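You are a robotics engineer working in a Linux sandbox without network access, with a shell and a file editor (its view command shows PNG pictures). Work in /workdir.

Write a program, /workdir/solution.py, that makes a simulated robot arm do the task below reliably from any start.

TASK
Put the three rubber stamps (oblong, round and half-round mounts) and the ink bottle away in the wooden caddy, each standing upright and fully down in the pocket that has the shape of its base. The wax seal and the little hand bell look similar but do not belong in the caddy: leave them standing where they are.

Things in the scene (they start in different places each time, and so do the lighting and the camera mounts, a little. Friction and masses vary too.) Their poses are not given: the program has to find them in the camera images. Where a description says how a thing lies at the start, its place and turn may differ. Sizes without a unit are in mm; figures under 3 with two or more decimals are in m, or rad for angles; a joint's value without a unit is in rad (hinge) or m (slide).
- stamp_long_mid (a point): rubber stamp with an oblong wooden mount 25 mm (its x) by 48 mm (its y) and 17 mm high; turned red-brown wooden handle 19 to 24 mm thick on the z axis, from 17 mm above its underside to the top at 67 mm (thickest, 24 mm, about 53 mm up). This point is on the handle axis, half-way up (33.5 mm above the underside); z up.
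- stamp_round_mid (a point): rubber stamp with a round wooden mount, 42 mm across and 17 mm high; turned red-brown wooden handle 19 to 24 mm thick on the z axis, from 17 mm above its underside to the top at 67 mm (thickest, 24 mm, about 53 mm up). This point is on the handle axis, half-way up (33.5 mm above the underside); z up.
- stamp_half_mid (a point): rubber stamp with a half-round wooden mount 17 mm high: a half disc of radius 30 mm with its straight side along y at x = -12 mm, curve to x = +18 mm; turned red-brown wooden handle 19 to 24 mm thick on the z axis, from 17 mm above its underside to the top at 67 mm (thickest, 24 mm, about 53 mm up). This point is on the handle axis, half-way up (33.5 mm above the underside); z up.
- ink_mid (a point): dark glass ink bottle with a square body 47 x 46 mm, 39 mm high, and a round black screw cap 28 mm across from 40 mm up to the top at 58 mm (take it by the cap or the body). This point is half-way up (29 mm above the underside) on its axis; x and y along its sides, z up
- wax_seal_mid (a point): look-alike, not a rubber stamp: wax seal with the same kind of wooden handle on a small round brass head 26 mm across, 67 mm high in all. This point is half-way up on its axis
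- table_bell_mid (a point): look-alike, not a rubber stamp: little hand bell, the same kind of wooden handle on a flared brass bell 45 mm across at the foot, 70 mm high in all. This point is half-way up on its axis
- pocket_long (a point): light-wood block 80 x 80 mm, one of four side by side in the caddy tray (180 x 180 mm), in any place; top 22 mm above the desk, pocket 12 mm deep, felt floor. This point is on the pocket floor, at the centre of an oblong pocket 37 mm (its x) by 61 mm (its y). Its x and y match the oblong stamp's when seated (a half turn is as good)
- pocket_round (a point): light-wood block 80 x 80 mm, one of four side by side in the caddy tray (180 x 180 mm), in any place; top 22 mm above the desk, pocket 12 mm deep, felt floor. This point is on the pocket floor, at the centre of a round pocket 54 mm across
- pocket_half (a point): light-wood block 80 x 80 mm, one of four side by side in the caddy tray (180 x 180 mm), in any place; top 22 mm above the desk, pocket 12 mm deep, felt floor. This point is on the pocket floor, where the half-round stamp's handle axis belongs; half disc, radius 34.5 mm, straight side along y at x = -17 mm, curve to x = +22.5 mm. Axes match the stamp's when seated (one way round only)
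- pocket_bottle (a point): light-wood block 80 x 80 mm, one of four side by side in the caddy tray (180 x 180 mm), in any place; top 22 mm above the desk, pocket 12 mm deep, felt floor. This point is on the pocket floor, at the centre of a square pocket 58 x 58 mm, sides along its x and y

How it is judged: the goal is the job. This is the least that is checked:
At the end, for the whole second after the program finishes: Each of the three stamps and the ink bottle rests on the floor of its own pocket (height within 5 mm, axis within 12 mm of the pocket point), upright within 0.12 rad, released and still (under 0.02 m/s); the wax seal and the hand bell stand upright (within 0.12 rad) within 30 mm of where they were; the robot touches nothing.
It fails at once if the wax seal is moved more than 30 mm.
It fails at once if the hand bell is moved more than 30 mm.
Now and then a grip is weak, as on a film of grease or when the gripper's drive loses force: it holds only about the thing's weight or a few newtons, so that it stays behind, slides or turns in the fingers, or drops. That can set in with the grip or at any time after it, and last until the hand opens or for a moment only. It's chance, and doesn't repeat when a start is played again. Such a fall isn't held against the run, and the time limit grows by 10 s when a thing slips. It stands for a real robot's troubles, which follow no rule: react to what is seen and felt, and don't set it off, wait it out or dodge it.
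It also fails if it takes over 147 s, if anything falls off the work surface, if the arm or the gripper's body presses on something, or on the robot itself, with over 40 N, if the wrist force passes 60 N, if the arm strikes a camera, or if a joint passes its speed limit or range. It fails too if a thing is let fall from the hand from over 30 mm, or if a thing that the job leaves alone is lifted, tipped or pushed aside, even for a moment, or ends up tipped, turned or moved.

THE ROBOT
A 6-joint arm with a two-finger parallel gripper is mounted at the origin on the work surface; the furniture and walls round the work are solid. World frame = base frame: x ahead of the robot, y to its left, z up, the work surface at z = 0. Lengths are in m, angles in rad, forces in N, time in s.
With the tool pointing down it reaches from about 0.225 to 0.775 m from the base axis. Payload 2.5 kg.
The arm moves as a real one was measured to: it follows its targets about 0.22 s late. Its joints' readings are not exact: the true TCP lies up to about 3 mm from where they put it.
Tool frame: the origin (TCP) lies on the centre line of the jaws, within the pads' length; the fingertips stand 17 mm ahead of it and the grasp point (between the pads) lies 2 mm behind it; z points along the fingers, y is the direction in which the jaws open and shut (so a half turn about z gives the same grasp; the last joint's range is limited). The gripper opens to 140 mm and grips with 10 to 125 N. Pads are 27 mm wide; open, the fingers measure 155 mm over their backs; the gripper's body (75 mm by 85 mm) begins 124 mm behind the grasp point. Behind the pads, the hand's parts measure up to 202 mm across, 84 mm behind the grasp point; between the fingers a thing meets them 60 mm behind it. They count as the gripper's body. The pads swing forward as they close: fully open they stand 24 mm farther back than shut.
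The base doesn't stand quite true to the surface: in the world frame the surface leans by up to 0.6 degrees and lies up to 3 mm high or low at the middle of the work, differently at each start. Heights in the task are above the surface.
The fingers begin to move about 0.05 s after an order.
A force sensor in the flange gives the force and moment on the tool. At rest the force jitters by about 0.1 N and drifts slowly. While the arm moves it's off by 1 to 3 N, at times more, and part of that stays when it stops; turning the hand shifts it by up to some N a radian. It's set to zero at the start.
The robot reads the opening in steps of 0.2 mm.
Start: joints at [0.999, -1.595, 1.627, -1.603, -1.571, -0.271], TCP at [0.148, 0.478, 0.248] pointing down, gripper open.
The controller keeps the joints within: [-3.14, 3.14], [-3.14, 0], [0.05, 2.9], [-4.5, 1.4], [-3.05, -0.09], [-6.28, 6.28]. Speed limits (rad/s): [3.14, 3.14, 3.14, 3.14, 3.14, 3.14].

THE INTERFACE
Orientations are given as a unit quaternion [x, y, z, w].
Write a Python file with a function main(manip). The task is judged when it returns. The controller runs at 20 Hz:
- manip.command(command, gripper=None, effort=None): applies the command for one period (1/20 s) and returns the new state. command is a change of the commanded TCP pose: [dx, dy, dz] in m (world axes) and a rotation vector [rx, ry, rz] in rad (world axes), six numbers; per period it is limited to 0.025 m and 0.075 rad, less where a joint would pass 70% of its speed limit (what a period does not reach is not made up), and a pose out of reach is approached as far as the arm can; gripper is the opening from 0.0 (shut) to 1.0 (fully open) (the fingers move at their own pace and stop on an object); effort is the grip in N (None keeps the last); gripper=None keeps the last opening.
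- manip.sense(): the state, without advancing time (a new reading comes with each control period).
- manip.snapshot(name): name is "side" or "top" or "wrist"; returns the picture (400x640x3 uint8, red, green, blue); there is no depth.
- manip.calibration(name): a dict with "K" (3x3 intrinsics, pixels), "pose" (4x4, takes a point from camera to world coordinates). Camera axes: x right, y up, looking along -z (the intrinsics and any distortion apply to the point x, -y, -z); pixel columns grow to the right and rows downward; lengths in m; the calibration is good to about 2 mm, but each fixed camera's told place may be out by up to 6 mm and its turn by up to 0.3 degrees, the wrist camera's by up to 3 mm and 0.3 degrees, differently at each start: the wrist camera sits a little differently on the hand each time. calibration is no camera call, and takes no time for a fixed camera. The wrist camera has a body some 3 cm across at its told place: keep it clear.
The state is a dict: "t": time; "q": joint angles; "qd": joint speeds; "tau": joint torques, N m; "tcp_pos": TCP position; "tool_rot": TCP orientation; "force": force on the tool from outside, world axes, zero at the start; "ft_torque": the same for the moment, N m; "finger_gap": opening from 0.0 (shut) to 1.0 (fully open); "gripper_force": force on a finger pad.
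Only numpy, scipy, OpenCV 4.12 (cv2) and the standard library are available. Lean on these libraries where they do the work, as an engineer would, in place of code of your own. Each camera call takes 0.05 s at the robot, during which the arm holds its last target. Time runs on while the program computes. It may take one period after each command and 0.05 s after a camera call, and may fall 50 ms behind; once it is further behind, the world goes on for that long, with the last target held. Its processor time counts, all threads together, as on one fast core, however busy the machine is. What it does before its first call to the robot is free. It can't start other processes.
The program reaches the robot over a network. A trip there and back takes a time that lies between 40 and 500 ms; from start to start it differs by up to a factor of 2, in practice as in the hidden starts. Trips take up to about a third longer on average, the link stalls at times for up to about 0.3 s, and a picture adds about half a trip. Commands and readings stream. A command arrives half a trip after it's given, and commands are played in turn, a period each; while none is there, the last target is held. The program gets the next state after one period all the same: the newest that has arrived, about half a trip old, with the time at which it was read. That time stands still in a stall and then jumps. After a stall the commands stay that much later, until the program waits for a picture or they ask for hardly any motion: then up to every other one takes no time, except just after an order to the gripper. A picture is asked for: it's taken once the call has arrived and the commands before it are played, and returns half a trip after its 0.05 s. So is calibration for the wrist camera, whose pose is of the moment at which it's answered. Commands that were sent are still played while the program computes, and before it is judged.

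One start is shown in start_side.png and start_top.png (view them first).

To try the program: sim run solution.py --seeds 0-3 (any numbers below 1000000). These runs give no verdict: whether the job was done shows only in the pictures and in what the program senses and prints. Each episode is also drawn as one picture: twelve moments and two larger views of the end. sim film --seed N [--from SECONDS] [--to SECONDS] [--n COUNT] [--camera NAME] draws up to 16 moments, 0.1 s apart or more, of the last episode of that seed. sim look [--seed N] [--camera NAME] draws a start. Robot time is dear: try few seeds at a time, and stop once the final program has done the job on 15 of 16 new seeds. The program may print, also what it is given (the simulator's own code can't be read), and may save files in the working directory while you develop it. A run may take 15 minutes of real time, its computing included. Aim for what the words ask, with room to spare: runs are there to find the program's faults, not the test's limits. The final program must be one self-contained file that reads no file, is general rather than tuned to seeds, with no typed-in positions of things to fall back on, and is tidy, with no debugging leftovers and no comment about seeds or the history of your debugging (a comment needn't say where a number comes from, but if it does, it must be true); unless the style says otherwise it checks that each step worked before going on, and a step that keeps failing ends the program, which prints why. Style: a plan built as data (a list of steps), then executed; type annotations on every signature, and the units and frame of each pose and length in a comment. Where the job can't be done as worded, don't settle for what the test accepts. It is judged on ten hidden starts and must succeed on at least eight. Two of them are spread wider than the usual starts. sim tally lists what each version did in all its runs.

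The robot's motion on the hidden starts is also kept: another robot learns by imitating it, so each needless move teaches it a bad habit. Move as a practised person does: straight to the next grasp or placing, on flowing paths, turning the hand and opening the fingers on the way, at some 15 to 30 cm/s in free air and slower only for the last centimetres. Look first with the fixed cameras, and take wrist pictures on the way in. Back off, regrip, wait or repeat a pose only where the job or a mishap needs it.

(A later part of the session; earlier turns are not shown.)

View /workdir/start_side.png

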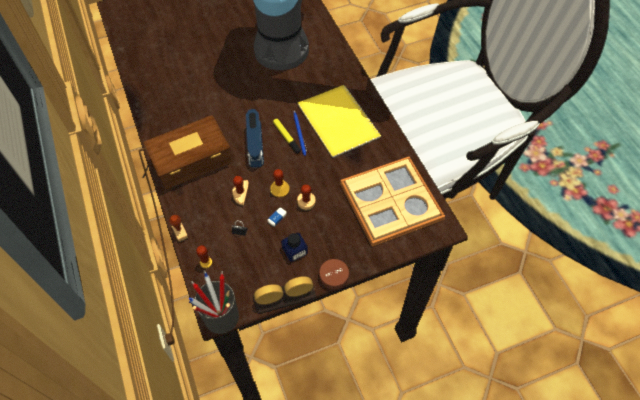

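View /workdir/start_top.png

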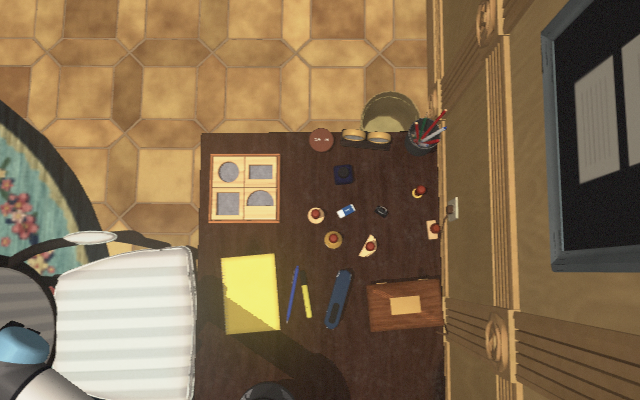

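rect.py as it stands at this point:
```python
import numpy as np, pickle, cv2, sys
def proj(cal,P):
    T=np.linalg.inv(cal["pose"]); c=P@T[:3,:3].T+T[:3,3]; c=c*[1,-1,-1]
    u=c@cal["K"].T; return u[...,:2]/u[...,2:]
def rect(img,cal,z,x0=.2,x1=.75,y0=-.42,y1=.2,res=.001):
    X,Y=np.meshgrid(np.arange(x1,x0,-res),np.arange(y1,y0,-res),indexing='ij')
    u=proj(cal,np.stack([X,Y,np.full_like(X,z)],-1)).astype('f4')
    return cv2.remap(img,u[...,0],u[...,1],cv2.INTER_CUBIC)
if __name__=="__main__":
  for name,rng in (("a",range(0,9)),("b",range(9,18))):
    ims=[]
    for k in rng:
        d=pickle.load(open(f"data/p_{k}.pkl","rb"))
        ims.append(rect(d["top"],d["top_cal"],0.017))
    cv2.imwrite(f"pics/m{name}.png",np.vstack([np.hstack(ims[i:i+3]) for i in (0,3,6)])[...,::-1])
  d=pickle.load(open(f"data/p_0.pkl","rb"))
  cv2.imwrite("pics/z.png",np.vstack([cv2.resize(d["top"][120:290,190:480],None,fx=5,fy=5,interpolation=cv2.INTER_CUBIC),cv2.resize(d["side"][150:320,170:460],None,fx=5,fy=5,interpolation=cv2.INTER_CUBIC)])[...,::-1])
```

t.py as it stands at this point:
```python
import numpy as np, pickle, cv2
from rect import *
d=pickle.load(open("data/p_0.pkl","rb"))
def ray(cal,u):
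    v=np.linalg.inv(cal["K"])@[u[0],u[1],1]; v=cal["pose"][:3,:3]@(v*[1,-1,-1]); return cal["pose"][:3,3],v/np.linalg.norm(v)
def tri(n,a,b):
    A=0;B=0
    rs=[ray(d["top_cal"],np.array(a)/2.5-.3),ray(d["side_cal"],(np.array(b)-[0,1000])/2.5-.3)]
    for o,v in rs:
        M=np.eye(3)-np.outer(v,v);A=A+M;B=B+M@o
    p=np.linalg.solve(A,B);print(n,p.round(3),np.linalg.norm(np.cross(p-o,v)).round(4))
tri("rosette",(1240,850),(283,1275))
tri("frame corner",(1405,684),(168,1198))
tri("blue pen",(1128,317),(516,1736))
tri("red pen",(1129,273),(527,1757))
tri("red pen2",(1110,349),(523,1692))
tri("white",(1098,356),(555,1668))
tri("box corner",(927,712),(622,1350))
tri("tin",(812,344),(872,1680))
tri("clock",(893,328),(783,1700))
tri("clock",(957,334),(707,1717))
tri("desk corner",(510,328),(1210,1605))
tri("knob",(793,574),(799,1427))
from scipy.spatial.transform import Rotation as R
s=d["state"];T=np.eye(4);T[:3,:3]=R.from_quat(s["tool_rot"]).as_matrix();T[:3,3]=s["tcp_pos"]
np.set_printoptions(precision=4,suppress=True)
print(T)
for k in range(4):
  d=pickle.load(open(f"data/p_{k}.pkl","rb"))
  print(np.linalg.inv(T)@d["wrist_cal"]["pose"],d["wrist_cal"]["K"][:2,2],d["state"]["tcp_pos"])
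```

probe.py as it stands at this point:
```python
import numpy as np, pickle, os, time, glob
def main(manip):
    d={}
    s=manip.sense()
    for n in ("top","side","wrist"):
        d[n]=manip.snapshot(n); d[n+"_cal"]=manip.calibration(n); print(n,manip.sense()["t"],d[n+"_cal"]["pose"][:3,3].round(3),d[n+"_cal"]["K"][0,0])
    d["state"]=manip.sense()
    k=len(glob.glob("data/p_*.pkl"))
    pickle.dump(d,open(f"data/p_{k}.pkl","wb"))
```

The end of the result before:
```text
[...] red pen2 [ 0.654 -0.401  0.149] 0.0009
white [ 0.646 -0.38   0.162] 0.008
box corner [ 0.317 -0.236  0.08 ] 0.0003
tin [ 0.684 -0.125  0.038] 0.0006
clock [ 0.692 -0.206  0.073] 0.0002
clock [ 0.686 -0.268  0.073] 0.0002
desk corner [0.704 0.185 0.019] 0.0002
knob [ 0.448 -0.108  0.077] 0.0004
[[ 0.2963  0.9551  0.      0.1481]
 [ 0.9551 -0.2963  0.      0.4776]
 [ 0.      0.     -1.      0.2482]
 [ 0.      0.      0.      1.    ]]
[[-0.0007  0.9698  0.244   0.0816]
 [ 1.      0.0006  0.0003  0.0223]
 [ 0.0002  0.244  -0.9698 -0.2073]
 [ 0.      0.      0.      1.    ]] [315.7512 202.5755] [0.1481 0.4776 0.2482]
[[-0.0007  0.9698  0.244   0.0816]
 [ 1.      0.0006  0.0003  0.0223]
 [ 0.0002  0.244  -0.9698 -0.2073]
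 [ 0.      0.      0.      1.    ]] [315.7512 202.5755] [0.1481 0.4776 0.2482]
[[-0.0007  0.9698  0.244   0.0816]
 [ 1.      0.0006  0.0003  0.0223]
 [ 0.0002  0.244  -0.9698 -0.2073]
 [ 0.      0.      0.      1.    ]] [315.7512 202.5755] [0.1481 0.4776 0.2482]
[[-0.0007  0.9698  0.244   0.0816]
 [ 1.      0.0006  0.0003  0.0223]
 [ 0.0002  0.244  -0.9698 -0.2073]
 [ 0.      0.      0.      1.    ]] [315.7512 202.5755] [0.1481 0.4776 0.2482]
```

```bash
cd /workdir; cat > probe2.py <<'E'
import numpy as np, pickle
from scipy.spatial.transform import Rotation as R
def main(manip):
    s=manip.sense(); cur=np.r_[s["tcp_pos"],0.]
    x=R.from_quat(s["tool_rot"]).apply([1,0,0]); cur[3]=np.arctan2(x[1],x[0])
    log=[];shots=[]
    def go(p,T,g=None,e=None):
        nonlocal cur
        p=np.array(p,float);a=cur.copy();n=int(T*20)
        for i in range(1,n+1):
            u=i/n;u=u*u*(3-2*u);q=a+(p-a)*u;d=q-cur;cur=q
            s=manip.command([*d[:3],0,0,d[3]],g,e);log.append((cur.copy(),s))
    def shot(tag):
        t0=manip.sense();im=manip.snapshot("wrist");t1=manip.sense();c=manip.calibration("wrist");t2=manip.sense()
        shots.append(dict(tag=tag,im=im,cal=c,s0=t0,s1=t1,s2=t2,cmd=cur.copy()));print(tag,t0["t"],t1["t"],t2["t"],(t1["tcp_pos"]-cur[:3]).round(4),(t2["tcp_pos"]-cur[:3]).round(4),t2["finger_gap"]*140,t2["gripper_force"],t2["force"].round(2))
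    go([.56,.03,.18,0.3],3,.4);shot("caddy")
    go([.598,-.148,.12,0.],1.3);shot("hover")
    go([.598,-.148,.047,0.],1.0);shot("down")
    go(cur,1.0,0,30);shot("grip")
    go([.598,-.148,.087,0.],0.8);shot("lift")
    go([.54,-.015,.087,-1.],1.6);shot("over")
    go([.598,-.148,.087,0.],1.6)
    go([.598,-.148,.047,0.],0.8);go(cur,1.0,.4)
    go([.598,-.148,.12,0.],0.8)
    go([.43,-.24,.12,0.],1.3);shot("bottle")
    top=manip.snapshot("top");side=manip.snapshot("side")
    pickle.dump(dict(log=log,shots=shots,top=top,side=side),open("data/w0.pkl","wb"))
E
sim run probe2.py --seeds 0; python3 -c "
import pickle,cv2,numpy as np
d=pickle.load(open('data/w0.pkl','rb'));I=[s['im'] for s in d['shots']]+[d['top'],d['side']]
cv2.imwrite('pics/z.png',np.vstack([np.hstack(I[i:i+3]) for i in (0,3,6)])[...,::-1])"
```

View /workdir/pics/z.png

```text
seed 0: ran (18.29 s)
  peaks (forces smoothed over 0.04 s; joint_speed as a share of its limit): {'wrist_N': 2.61, 'joint_speed': 0.34}
  printed:
    caddy 2.9333 3.1833 3.2833 [-0.0037  0.0042  0.0007] [-0.0016  0.0018  0.0002] 55.95499999999999 0.0 [ 6.45 -5.2   0.12]
    hover 4.5833 4.8167 4.9417 [-0.0015  0.0077  0.0026] [-0.0006  0.0027  0.0009] 55.95499999999999 0.0 [ 7.51 -7.59 -0.22]
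    down 5.9333 6.1583 6.2667 [ 0.     -0.      0.0049] [-0.     0.     0.002] 55.95499999999999 0.0 [ 7.33 -8.52 -0.43]
    grip 7.2667 7.5083 7.6083 [ 0.0001 -0.      0.0002] [ 0.0001 -0.      0.0002] 21.7 29.145010694934612 [ 6.61 -7.74  2.69]
    lift 8.4083 8.6167 8.725 [ 0.0001 -0.     -0.0041] [ 0.     -0.     -0.0017] 21.7 29.183587222196365 [ 7.68 -8.04 -0.8 ]
    over 10.3167 10.5583 10.6667 [ 0.002  -0.0044  0.    ] [ 0.0008 -0.0018 -0.    ] 21.7 29.186411934206262 [  4.89 -16.83  -0.21]
    bottle 16.1917 16.4 16.5333 [0.0083 0.0042 0.0001] [0.0028 0.0013 0.0001] 55.95499999999999 0.0 [ 7.43 -7.9  -0.12]
seed 0 drawn, picture: /workdir/pics/film_21_0.png
1 run
```

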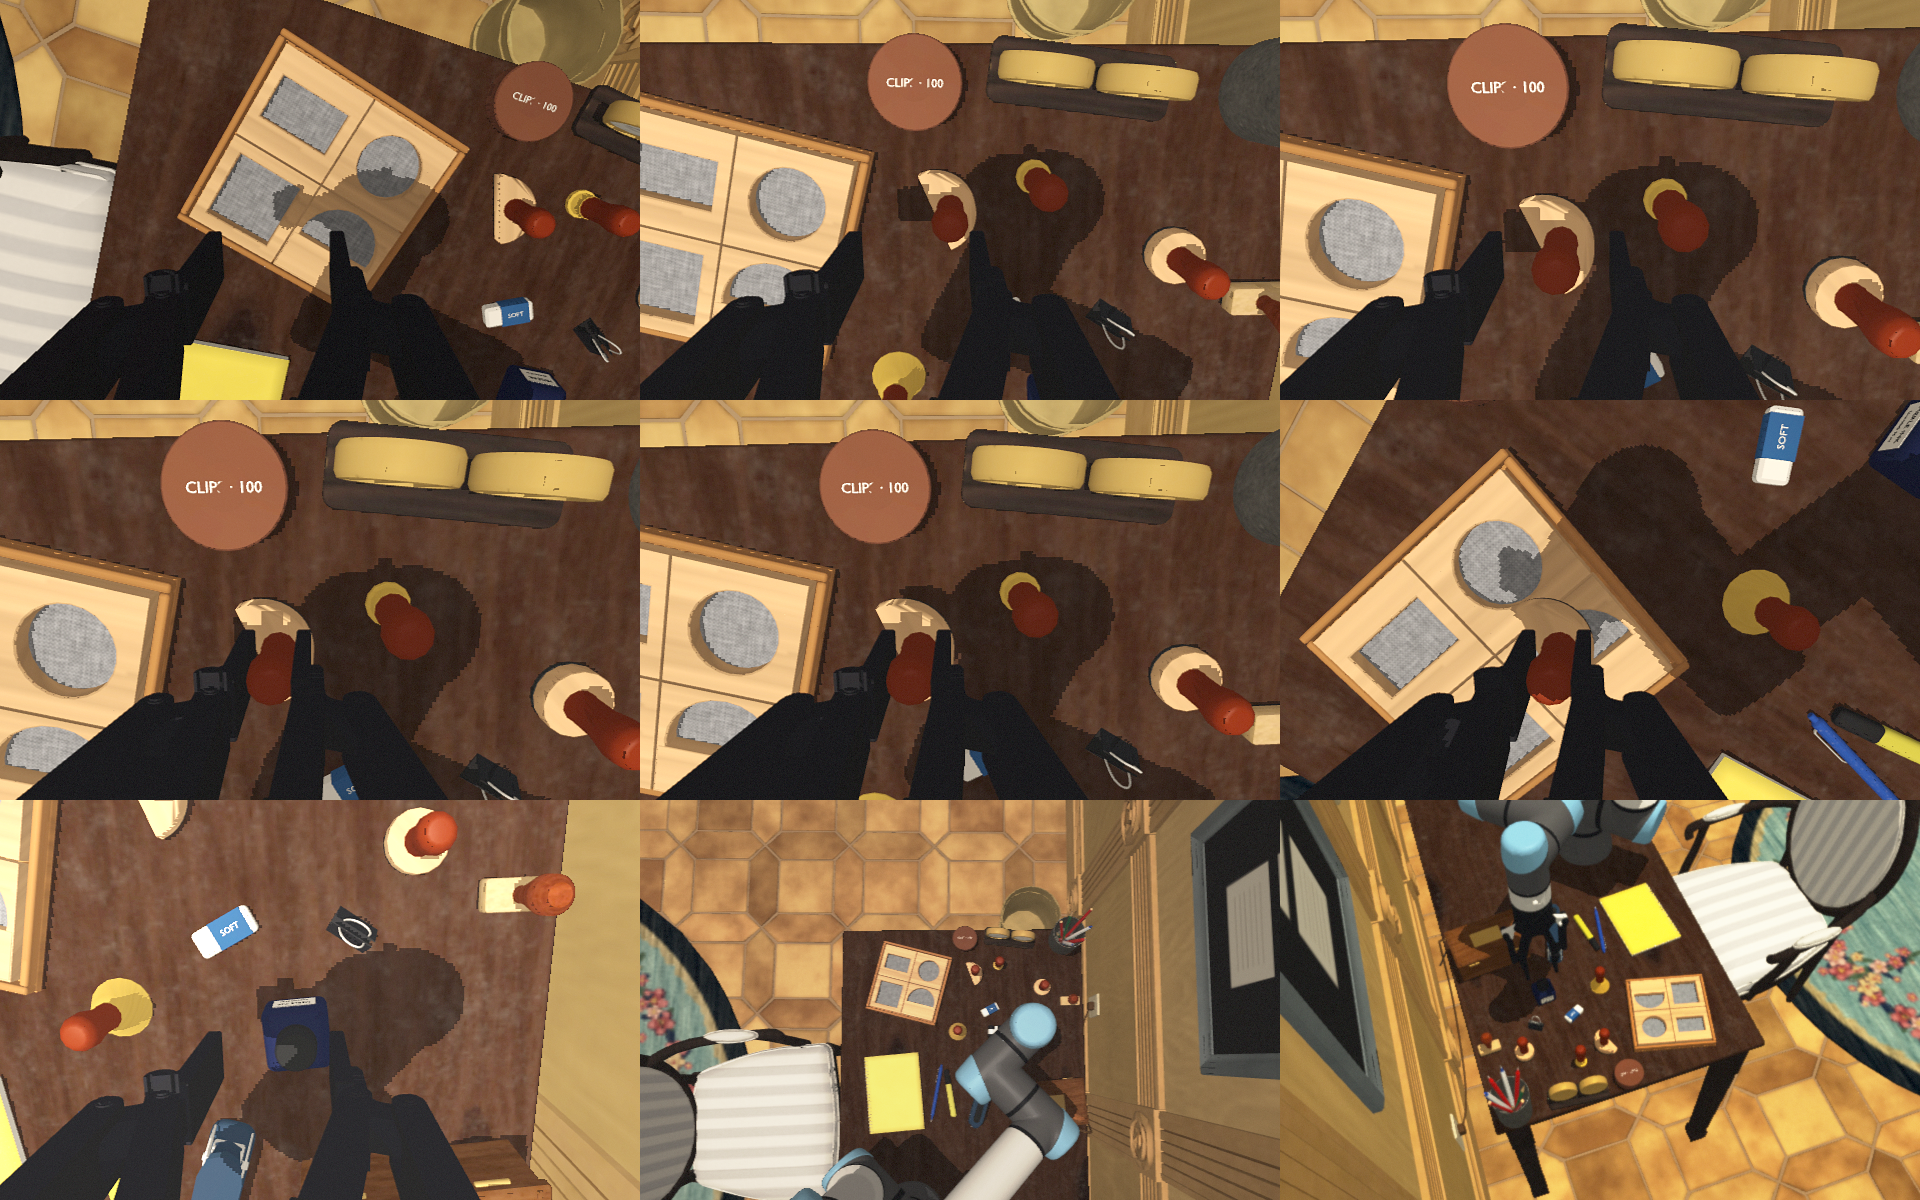

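```bash
cd /workdir; cat > t.py <<'E'
import pickle,cv2,numpy as np
from rect import *
from scipy.spatial.transform import Rotation as R
np.set_printoptions(precision=4,suppress=True,linewidth=200)
d=pickle.load(open('data/w0.pkl','rb'));S={s['tag']:s for s in d['shots']}
def crop(t,x,y,w=160): 
    im=S[t]['im'][y:y+w,x:x+w]; return cv2.resize((255*(im/255)**.7).astype('u1'),None,fx=4,fy=4,interpolation=cv2.INTER_NEAREST)
I=[crop('caddy',480,130),crop('hover',240,130),crop('hover',480,190),crop('over',200,170),crop('bottle',220,160),crop('bottle',430,0)]
cv2.imwrite('pics/z.png',np.vstack([np.hstack(I[i:i+3]) for i in (0,3)])[...,::-1])
s=S['caddy'];cv2.imwrite('pics/w.png',rect(s['im'],s['cal'],.022,.43,.71,-.12,.16,.00025)[...,::-1])
for s in d['shots']:
  for k in('s1','s2'):
    st=s[k];T=np.eye(4);T[:3,:3]=R.from_quat(st["tool_rot"]).as_matrix();T[:3,3]=st["tcp_pos"]
    print(s['tag'],k,(np.linalg.inv(T)@s['cal']['pose'])[:3,3])
for c,s in d['log'][84:150]: print(round(s['t'],3),c[2].round(4),s['tcp_pos'][2].round(4),round(s['finger_gap']*140,1),round(s['gripper_force'],1),s['force'].round(2))
E
python3 t.py
```

View /workdir/pics/z.png

View /workdir/pics/w.png

View /workdir/pics/film_21_0.png

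```text
caddy s1 [ 0.0828  0.0256 -0.2069]
caddy s2 [ 0.0816  0.0223 -0.2073]
hover s1 [ 0.0823  0.028  -0.2056]
hover s2 [ 0.0816  0.0223 -0.2073]
down s1 [ 0.0816  0.0223 -0.2044]
down s2 [ 0.0816  0.0223 -0.2073]
grip s1 [ 0.0816  0.0223 -0.2073]
grip s2 [ 0.0816  0.0223 -0.2073]
lift s1 [ 0.0816  0.0223 -0.2096]
lift s2 [ 0.0816  0.0223 -0.2072]
over s1 [ 0.0783  0.0234 -0.2073]
over s2 [ 0.0816  0.0223 -0.2073]
bottle s1 [ 0.0761  0.0252 -0.2073]
bottle s2 [ 0.0816  0.0223 -0.2073]
4.542 0.1203 0.1336 56.0 0.0 [ 7.75 -6.54 -0.64]
4.583 0.12 0.1314 56.0 0.0 [ 7.62 -7.77 -0.28]
4.992 0.1195 0.1205 56.0 0.0 [ 7.51 -8.07 -0.25]
5.025 0.118 0.1204 56.0 0.0 [ 7.09 -7.81 -0.45]
5.092 0.1156 0.1202 56.0 0.0 [ 7.29 -7.79 -0.26]
5.142 0.1124 0.1201 56.0 0.0 [ 7.05 -8.03 -0.46]
5.192 0.1086 0.1199 56.0 0.0 [ 6.99 -8.34  0.3 ]
5.225 0.1042 0.1195 56.0 0.0 [ 7.33 -8.08  0.41]
5.292 0.0994 0.1183 56.0 0.0 [ 7.41 -8.12  0.44]
5.317 0.0943 0.1175 56.0 0.0 [ 7.55 -7.95 -0.3 ]
5.383 0.089 0.1148 56.0 0.0 [ 7.47 -7.49  0.66]
5.433 0.0835 0.1121 56.0 0.0 [ 7.45 -8.44  0.29]
5.475 0.078 0.1095 56.0 0.0 [ 7.28 -8.03  0.55]
5.533 0.0727 0.1052 56.0 0.0 [ 7.6  -8.4   0.26]
5.583 0.0676 0.1012 56.0 0.0 [ 7.01 -8.12  0.54]
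5.633 0.0628 0.0968 56.0 0.0 [ 6.81 -7.67  0.29]
5.675 0.0584 0.0928 56.0 0.0 [ 8.01 -8.24  0.7 ]
5.742 0.0546 0.0862 56.0 0.0 [ 7.81 -8.17  0.97]
5.792 0.0514 0.0811 56.0 0.0 [ 7.77 -8.58  0.4 ]
5.825 0.049 0.0778 56.0 0.0 [ 7.54 -8.38  0.09]
5.883 0.0475 0.072 56.0 0.0 [ 7.69 -8.77  0.6 ]
5.933 0.047 0.0672 56.0 0.0 [ 8.06 -7.81  0.11]
6.333 0.047 0.0481 56.0 0.0 [ 7.56 -7.98 -0.05]
6.367 0.047 0.0478 56.0 0.0 [ 7.58 -8.   -0.  ]
6.433 0.047 0.0474 56.0 0.0 [ 7.48 -8.03  0.18]
6.475 0.047 0.0473 48.0 0.0 [ 7.45 -7.59  0.36]
6.5 0.047 0.0473 42.0 0.0 [ 7.6  -7.82  0.15]
6.575 0.047 0.0471 23.2 2.8 [ 7.13 -8.14  0.81]
6.625 0.047 0.0472 21.7 29.1 [ 6.46 -7.86  2.24]
6.683 0.047 0.0472 21.7 29.1 [ 6.91 -7.95  2.34]
6.725 0.047 0.0472 21.7 29.1 [ 6.89 -7.92  2.64]
6.767 0.047 0.0472 21.7 29.1 [ 6.65 -7.95  2.6 ]
6.808 0.047 0.0472 21.7 29.1 [ 6.75 -8.01  2.53]
6.883 0.047 0.0472 21.7 29.1 [ 6.47 -7.77  2.54]
6.925 0.047 0.0472 21.7 29.1 [ 6.56 -7.58  2.46]
6.967 0.047 0.0472 21.7 29.1 [ 6.34 -7.89  2.6 ]
7.025 0.047 0.0472 21.7 29.1 [ 6.7  -7.73  2.51]
7.083 0.047 0.0472 21.7 29.1 [ 6.84 -7.83  2.46]
7.133 0.047 0.0472 21.7 29.1 [ 6.42 -7.82  2.52]
7.158 0.047 0.0472 21.7 29.1 [ 6.59 -7.67  2.74]
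7.233 0.047 0.0472 21.7 29.1 [ 6.63 -7.75  2.74]
7.267 0.047 0.0472 21.7 29.1 [ 6.25 -7.75  2.56]
7.65 0.0474 0.0472 21.7 29.1 [ 6.61 -7.89  2.79]
7.692 0.0487 0.0472 21.7 29.1 [ 6.91 -7.57  2.64]
7.742 0.0507 0.0472 21.7 29.1 [ 6.59 -7.76  2.73]
7.808 0.0532 0.0472 21.7 29.1 [ 6.83 -7.9   1.91]
7.858 0.0563 0.0473 21.7 29.2 [ 7.35 -7.76  0.17]
7.9 0.0597 0.0475 21.7 29.2 [ 7.49 -7.63 -0.64]
7.933 0.0633 0.048 21.7 29.2 [ 7.83 -7.55 -1.  ]
8.0 0.067 0.0495 21.7 29.2 [ 7.16 -8.   -0.88]
8.05 0.0707 0.0512 21.7 29.2 [ 7.74 -7.42 -1.47]
8.108 0.0743 0.0539 21.7 29.2 [ 7.72 -7.91 -1.1 ]
8.15 0.0777 0.0561 21.7 29.2 [ 7.08 -8.15 -1.22]
8.208 0.0807 0.0596 21.7 29.2 [ 6.65 -7.86 -0.51]
8.258 0.0833 0.0627 21.7 29.2 [ 7.87 -8.27 -1.  ]
8.308 0.0853 0.0659 21.7 29.2 [ 6.98 -8.2  -0.79]
8.35 0.0866 0.0685 21.7 29.2 [ 7.02 -8.83 -0.63]
8.408 0.087 0.0722 21.7 29.2 [ 7.09 -8.06 -0.88]
8.767 0.087 0.0858 21.7 29.2 [ 7.77 -8.02 -1.25]
8.817 0.087 0.0862 21.7 29.2 [ 7.22 -7.76 -1.41]
8.867 0.087 0.0865 21.7 29.2 [ 7.36 -7.88 -1.24]
8.908 0.087 0.0866 21.7 29.2 [ 7.46 -8.15 -0.96]
8.958 0.087 0.0867 21.7 29.2 [ 7.54 -8.38 -0.96]
9.017 0.087 0.0868 21.7 29.2 [ 7.17 -8.53 -0.91]
9.067 0.087 0.0868 21.7 29.2 [ 7.02 -9.13 -1.02]
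9.125 0.087 0.0869 21.7 29.2 [ 7.62 -8.66 -0.41]
```

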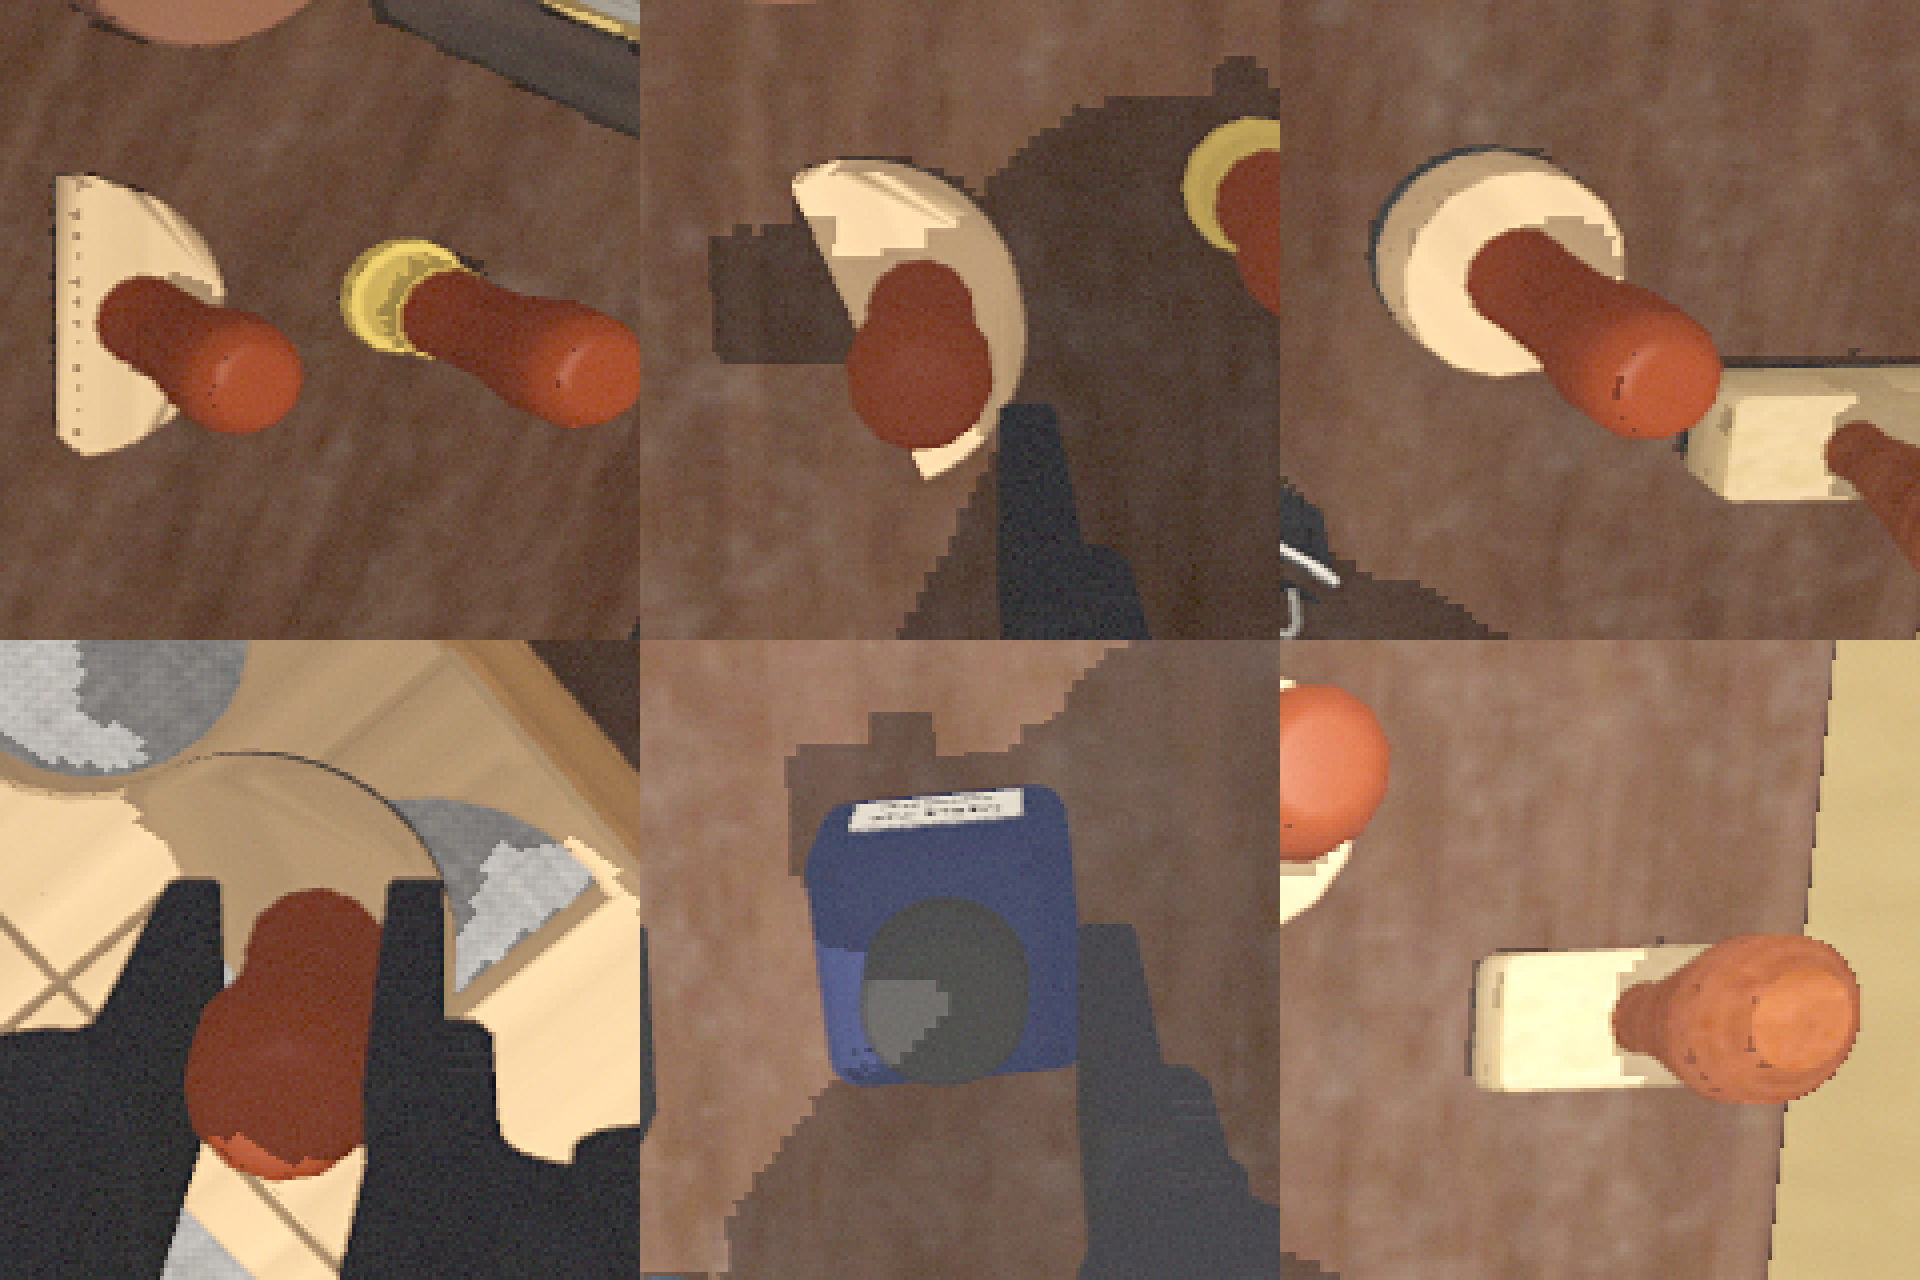

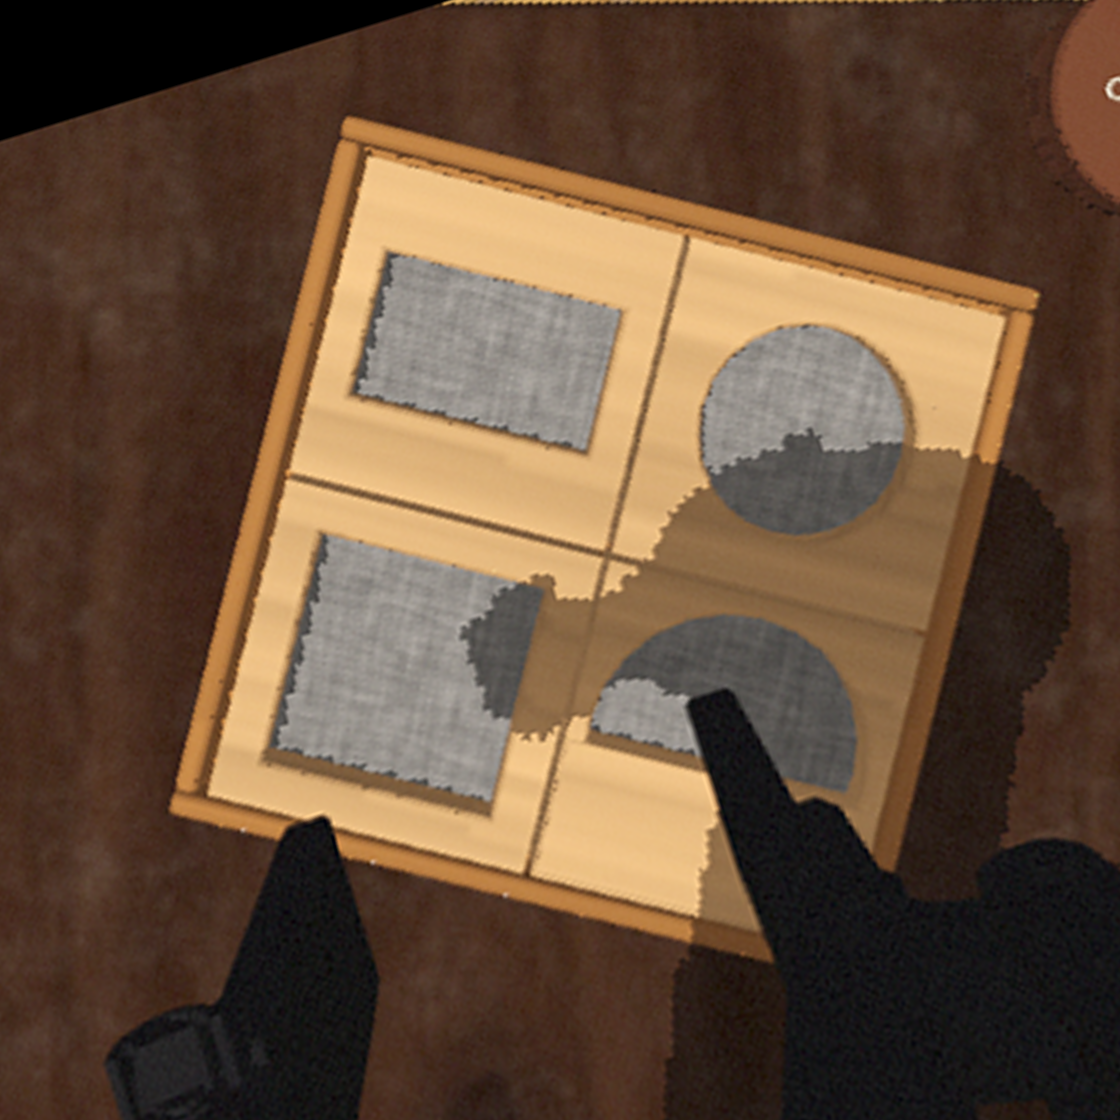

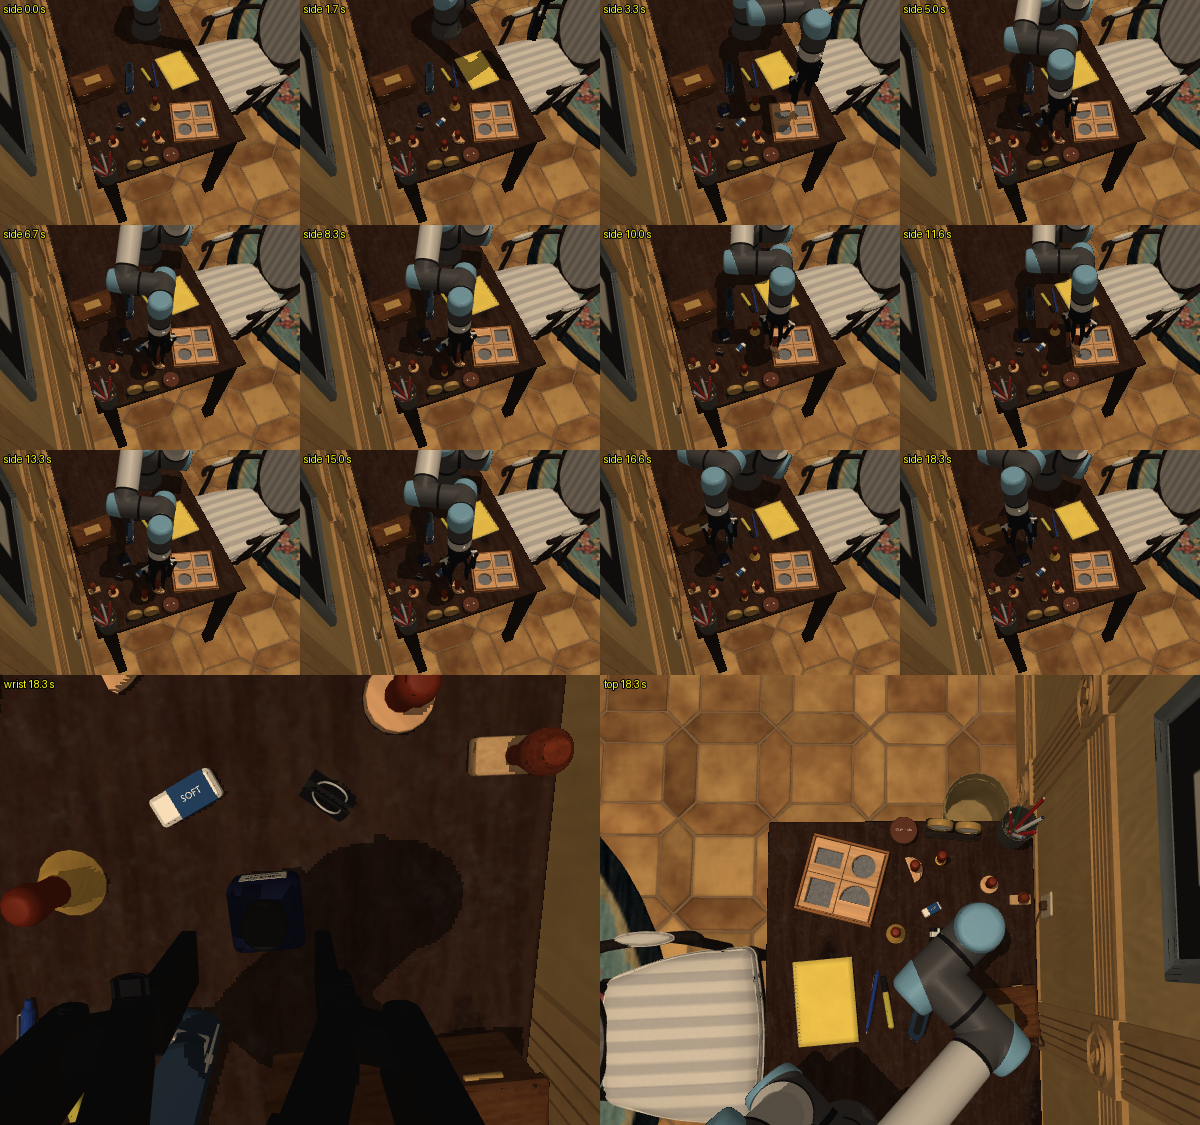

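```bash
cd /workdir; cat > vis.py <<'E'
from __future__ import annotations
from dataclasses import dataclass, field
import cv2, numpy as np
from scipy.optimize import least_squares, linear_sum_assignment
from scipy.spatial.transform import Rotation
cv2.setNumThreads(1)
def ramp(v,a,b): return np.clip((v-a)/(b-a),0,1)
def desk_colour(im):
    p=im[::4,::4].reshape(-1,3).astype('f4')+1
    r,g,b=p.T
    return np.median(p[(g>.52*r)&(g<.78*r)&(b>.65*g)&(b<g)&(r<170)],axis=0)
def layers(im):
    d=desk_colour(im)
    r,g,b=cv2.split((im.astype('f4')+4)/(d+3))
    L={}
    L['red']=ramp(r/g,1.2,1.55)*ramp(r,.6,.9)
    light=ramp(g,1.2,1.8)*ramp(r/g,1.05,.92)*ramp(b/g,1.15,1.02)
    L['wood']=light*ramp(b/g,.55,.72)
    L['brass']=light*ramp(b/g,.72,.55)
    L['blue']=ramp(b/g,1.4,2.0)*ramp(g,1.4,1.0)
    L['felt']=ramp(b/r,1.35,1.65)*ramp(g,.9,1.3)*ramp(b/g,1.6,1.4)
    L['desk']=ramp(abs(np.log(r/g)),.25,.15)*ramp(abs(np.log(b/g)),.3,.2)*ramp(g,1.7,1.4)
    return d,L
if __name__=="__main__":
    import pickle
    rows=[]
    ims=[]
    for k in range(20):
        d=pickle.load(open(f"data/p_{k}.pkl","rb")); print(k,desk_colour(d['top']),desk_colour(d['side']))
        if k in(6,11,17): ims+= [(d['top'],(180,100)),(d['side'],(150,130))]
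    w=pickle.load(open('data/w0.pkl','rb'))
    for s in w['shots']: print(desk_colour(s['im']))
    def row(im,sl):
        d,L=layers(im); return np.hstack([im[sl]]+[np.repeat((255*L[k][sl]).astype('u1')[...,None],3,2) for k in L])
    cv2.imwrite('pics/z.png',np.vstack([row(im,np.s_[y:y+200,x:x+300]) for im,(x,y) in ims])[...,::-1])
    cv2.imwrite('pics/w.png',cv2.resize(np.vstack([row(w['shots'][i]['im'],np.s_[:,:]) for i in (0,1,3,5,6)]),None,fx=.48,fy=.48,interpolation=cv2.INTER_AREA)[...,::-1])
E
python3 vis.py
```

View /workdir/pics/z.png

View /workdir/pics/w.png

```text
0 [73. 52. 42.] [75. 49. 34.]
1 [72. 50. 39.] [75. 46. 31.]
2 [72. 49. 39.] [70. 44. 30.]
3 [74. 52. 43.] [78. 49. 34.]
4 [82. 56. 43.] [88. 56. 38.]
5 [81. 56. 41.] [84. 48. 33.]
6 [91. 68. 49.] [80. 49. 34.]
7 [77. 53. 42.] [81. 51. 35.]
8 [82. 55. 42.] [87. 54. 36.]
9 [79. 55. 43.] [86. 54. 37.]
10 [86. 61. 45.] [83. 54. 37.]
11 [72. 50. 40.] [76. 50. 34.]
12 [74. 52. 41.] [81. 51. 35.]
13 [80. 58. 44.] [78. 49. 35.]
14 [73. 51. 41.] [76. 47. 32.]
15 [87. 64. 46.] [85. 52. 36.]
16 [79. 54. 42.] [81. 49. 34.]
17 [81. 58. 43.] [78. 46. 32.]
18 [73. 51. 41.] [78. 48. 34.]
19 [78. 57. 43.] [77. 48. 33.]
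[74.  47.5 35. ]
[85. 56. 41.]
[88. 58. 43.]
[88. 58. 43.]
[85. 56. 41.]
[80. 51. 37.]
[124.  84.  63.]
```

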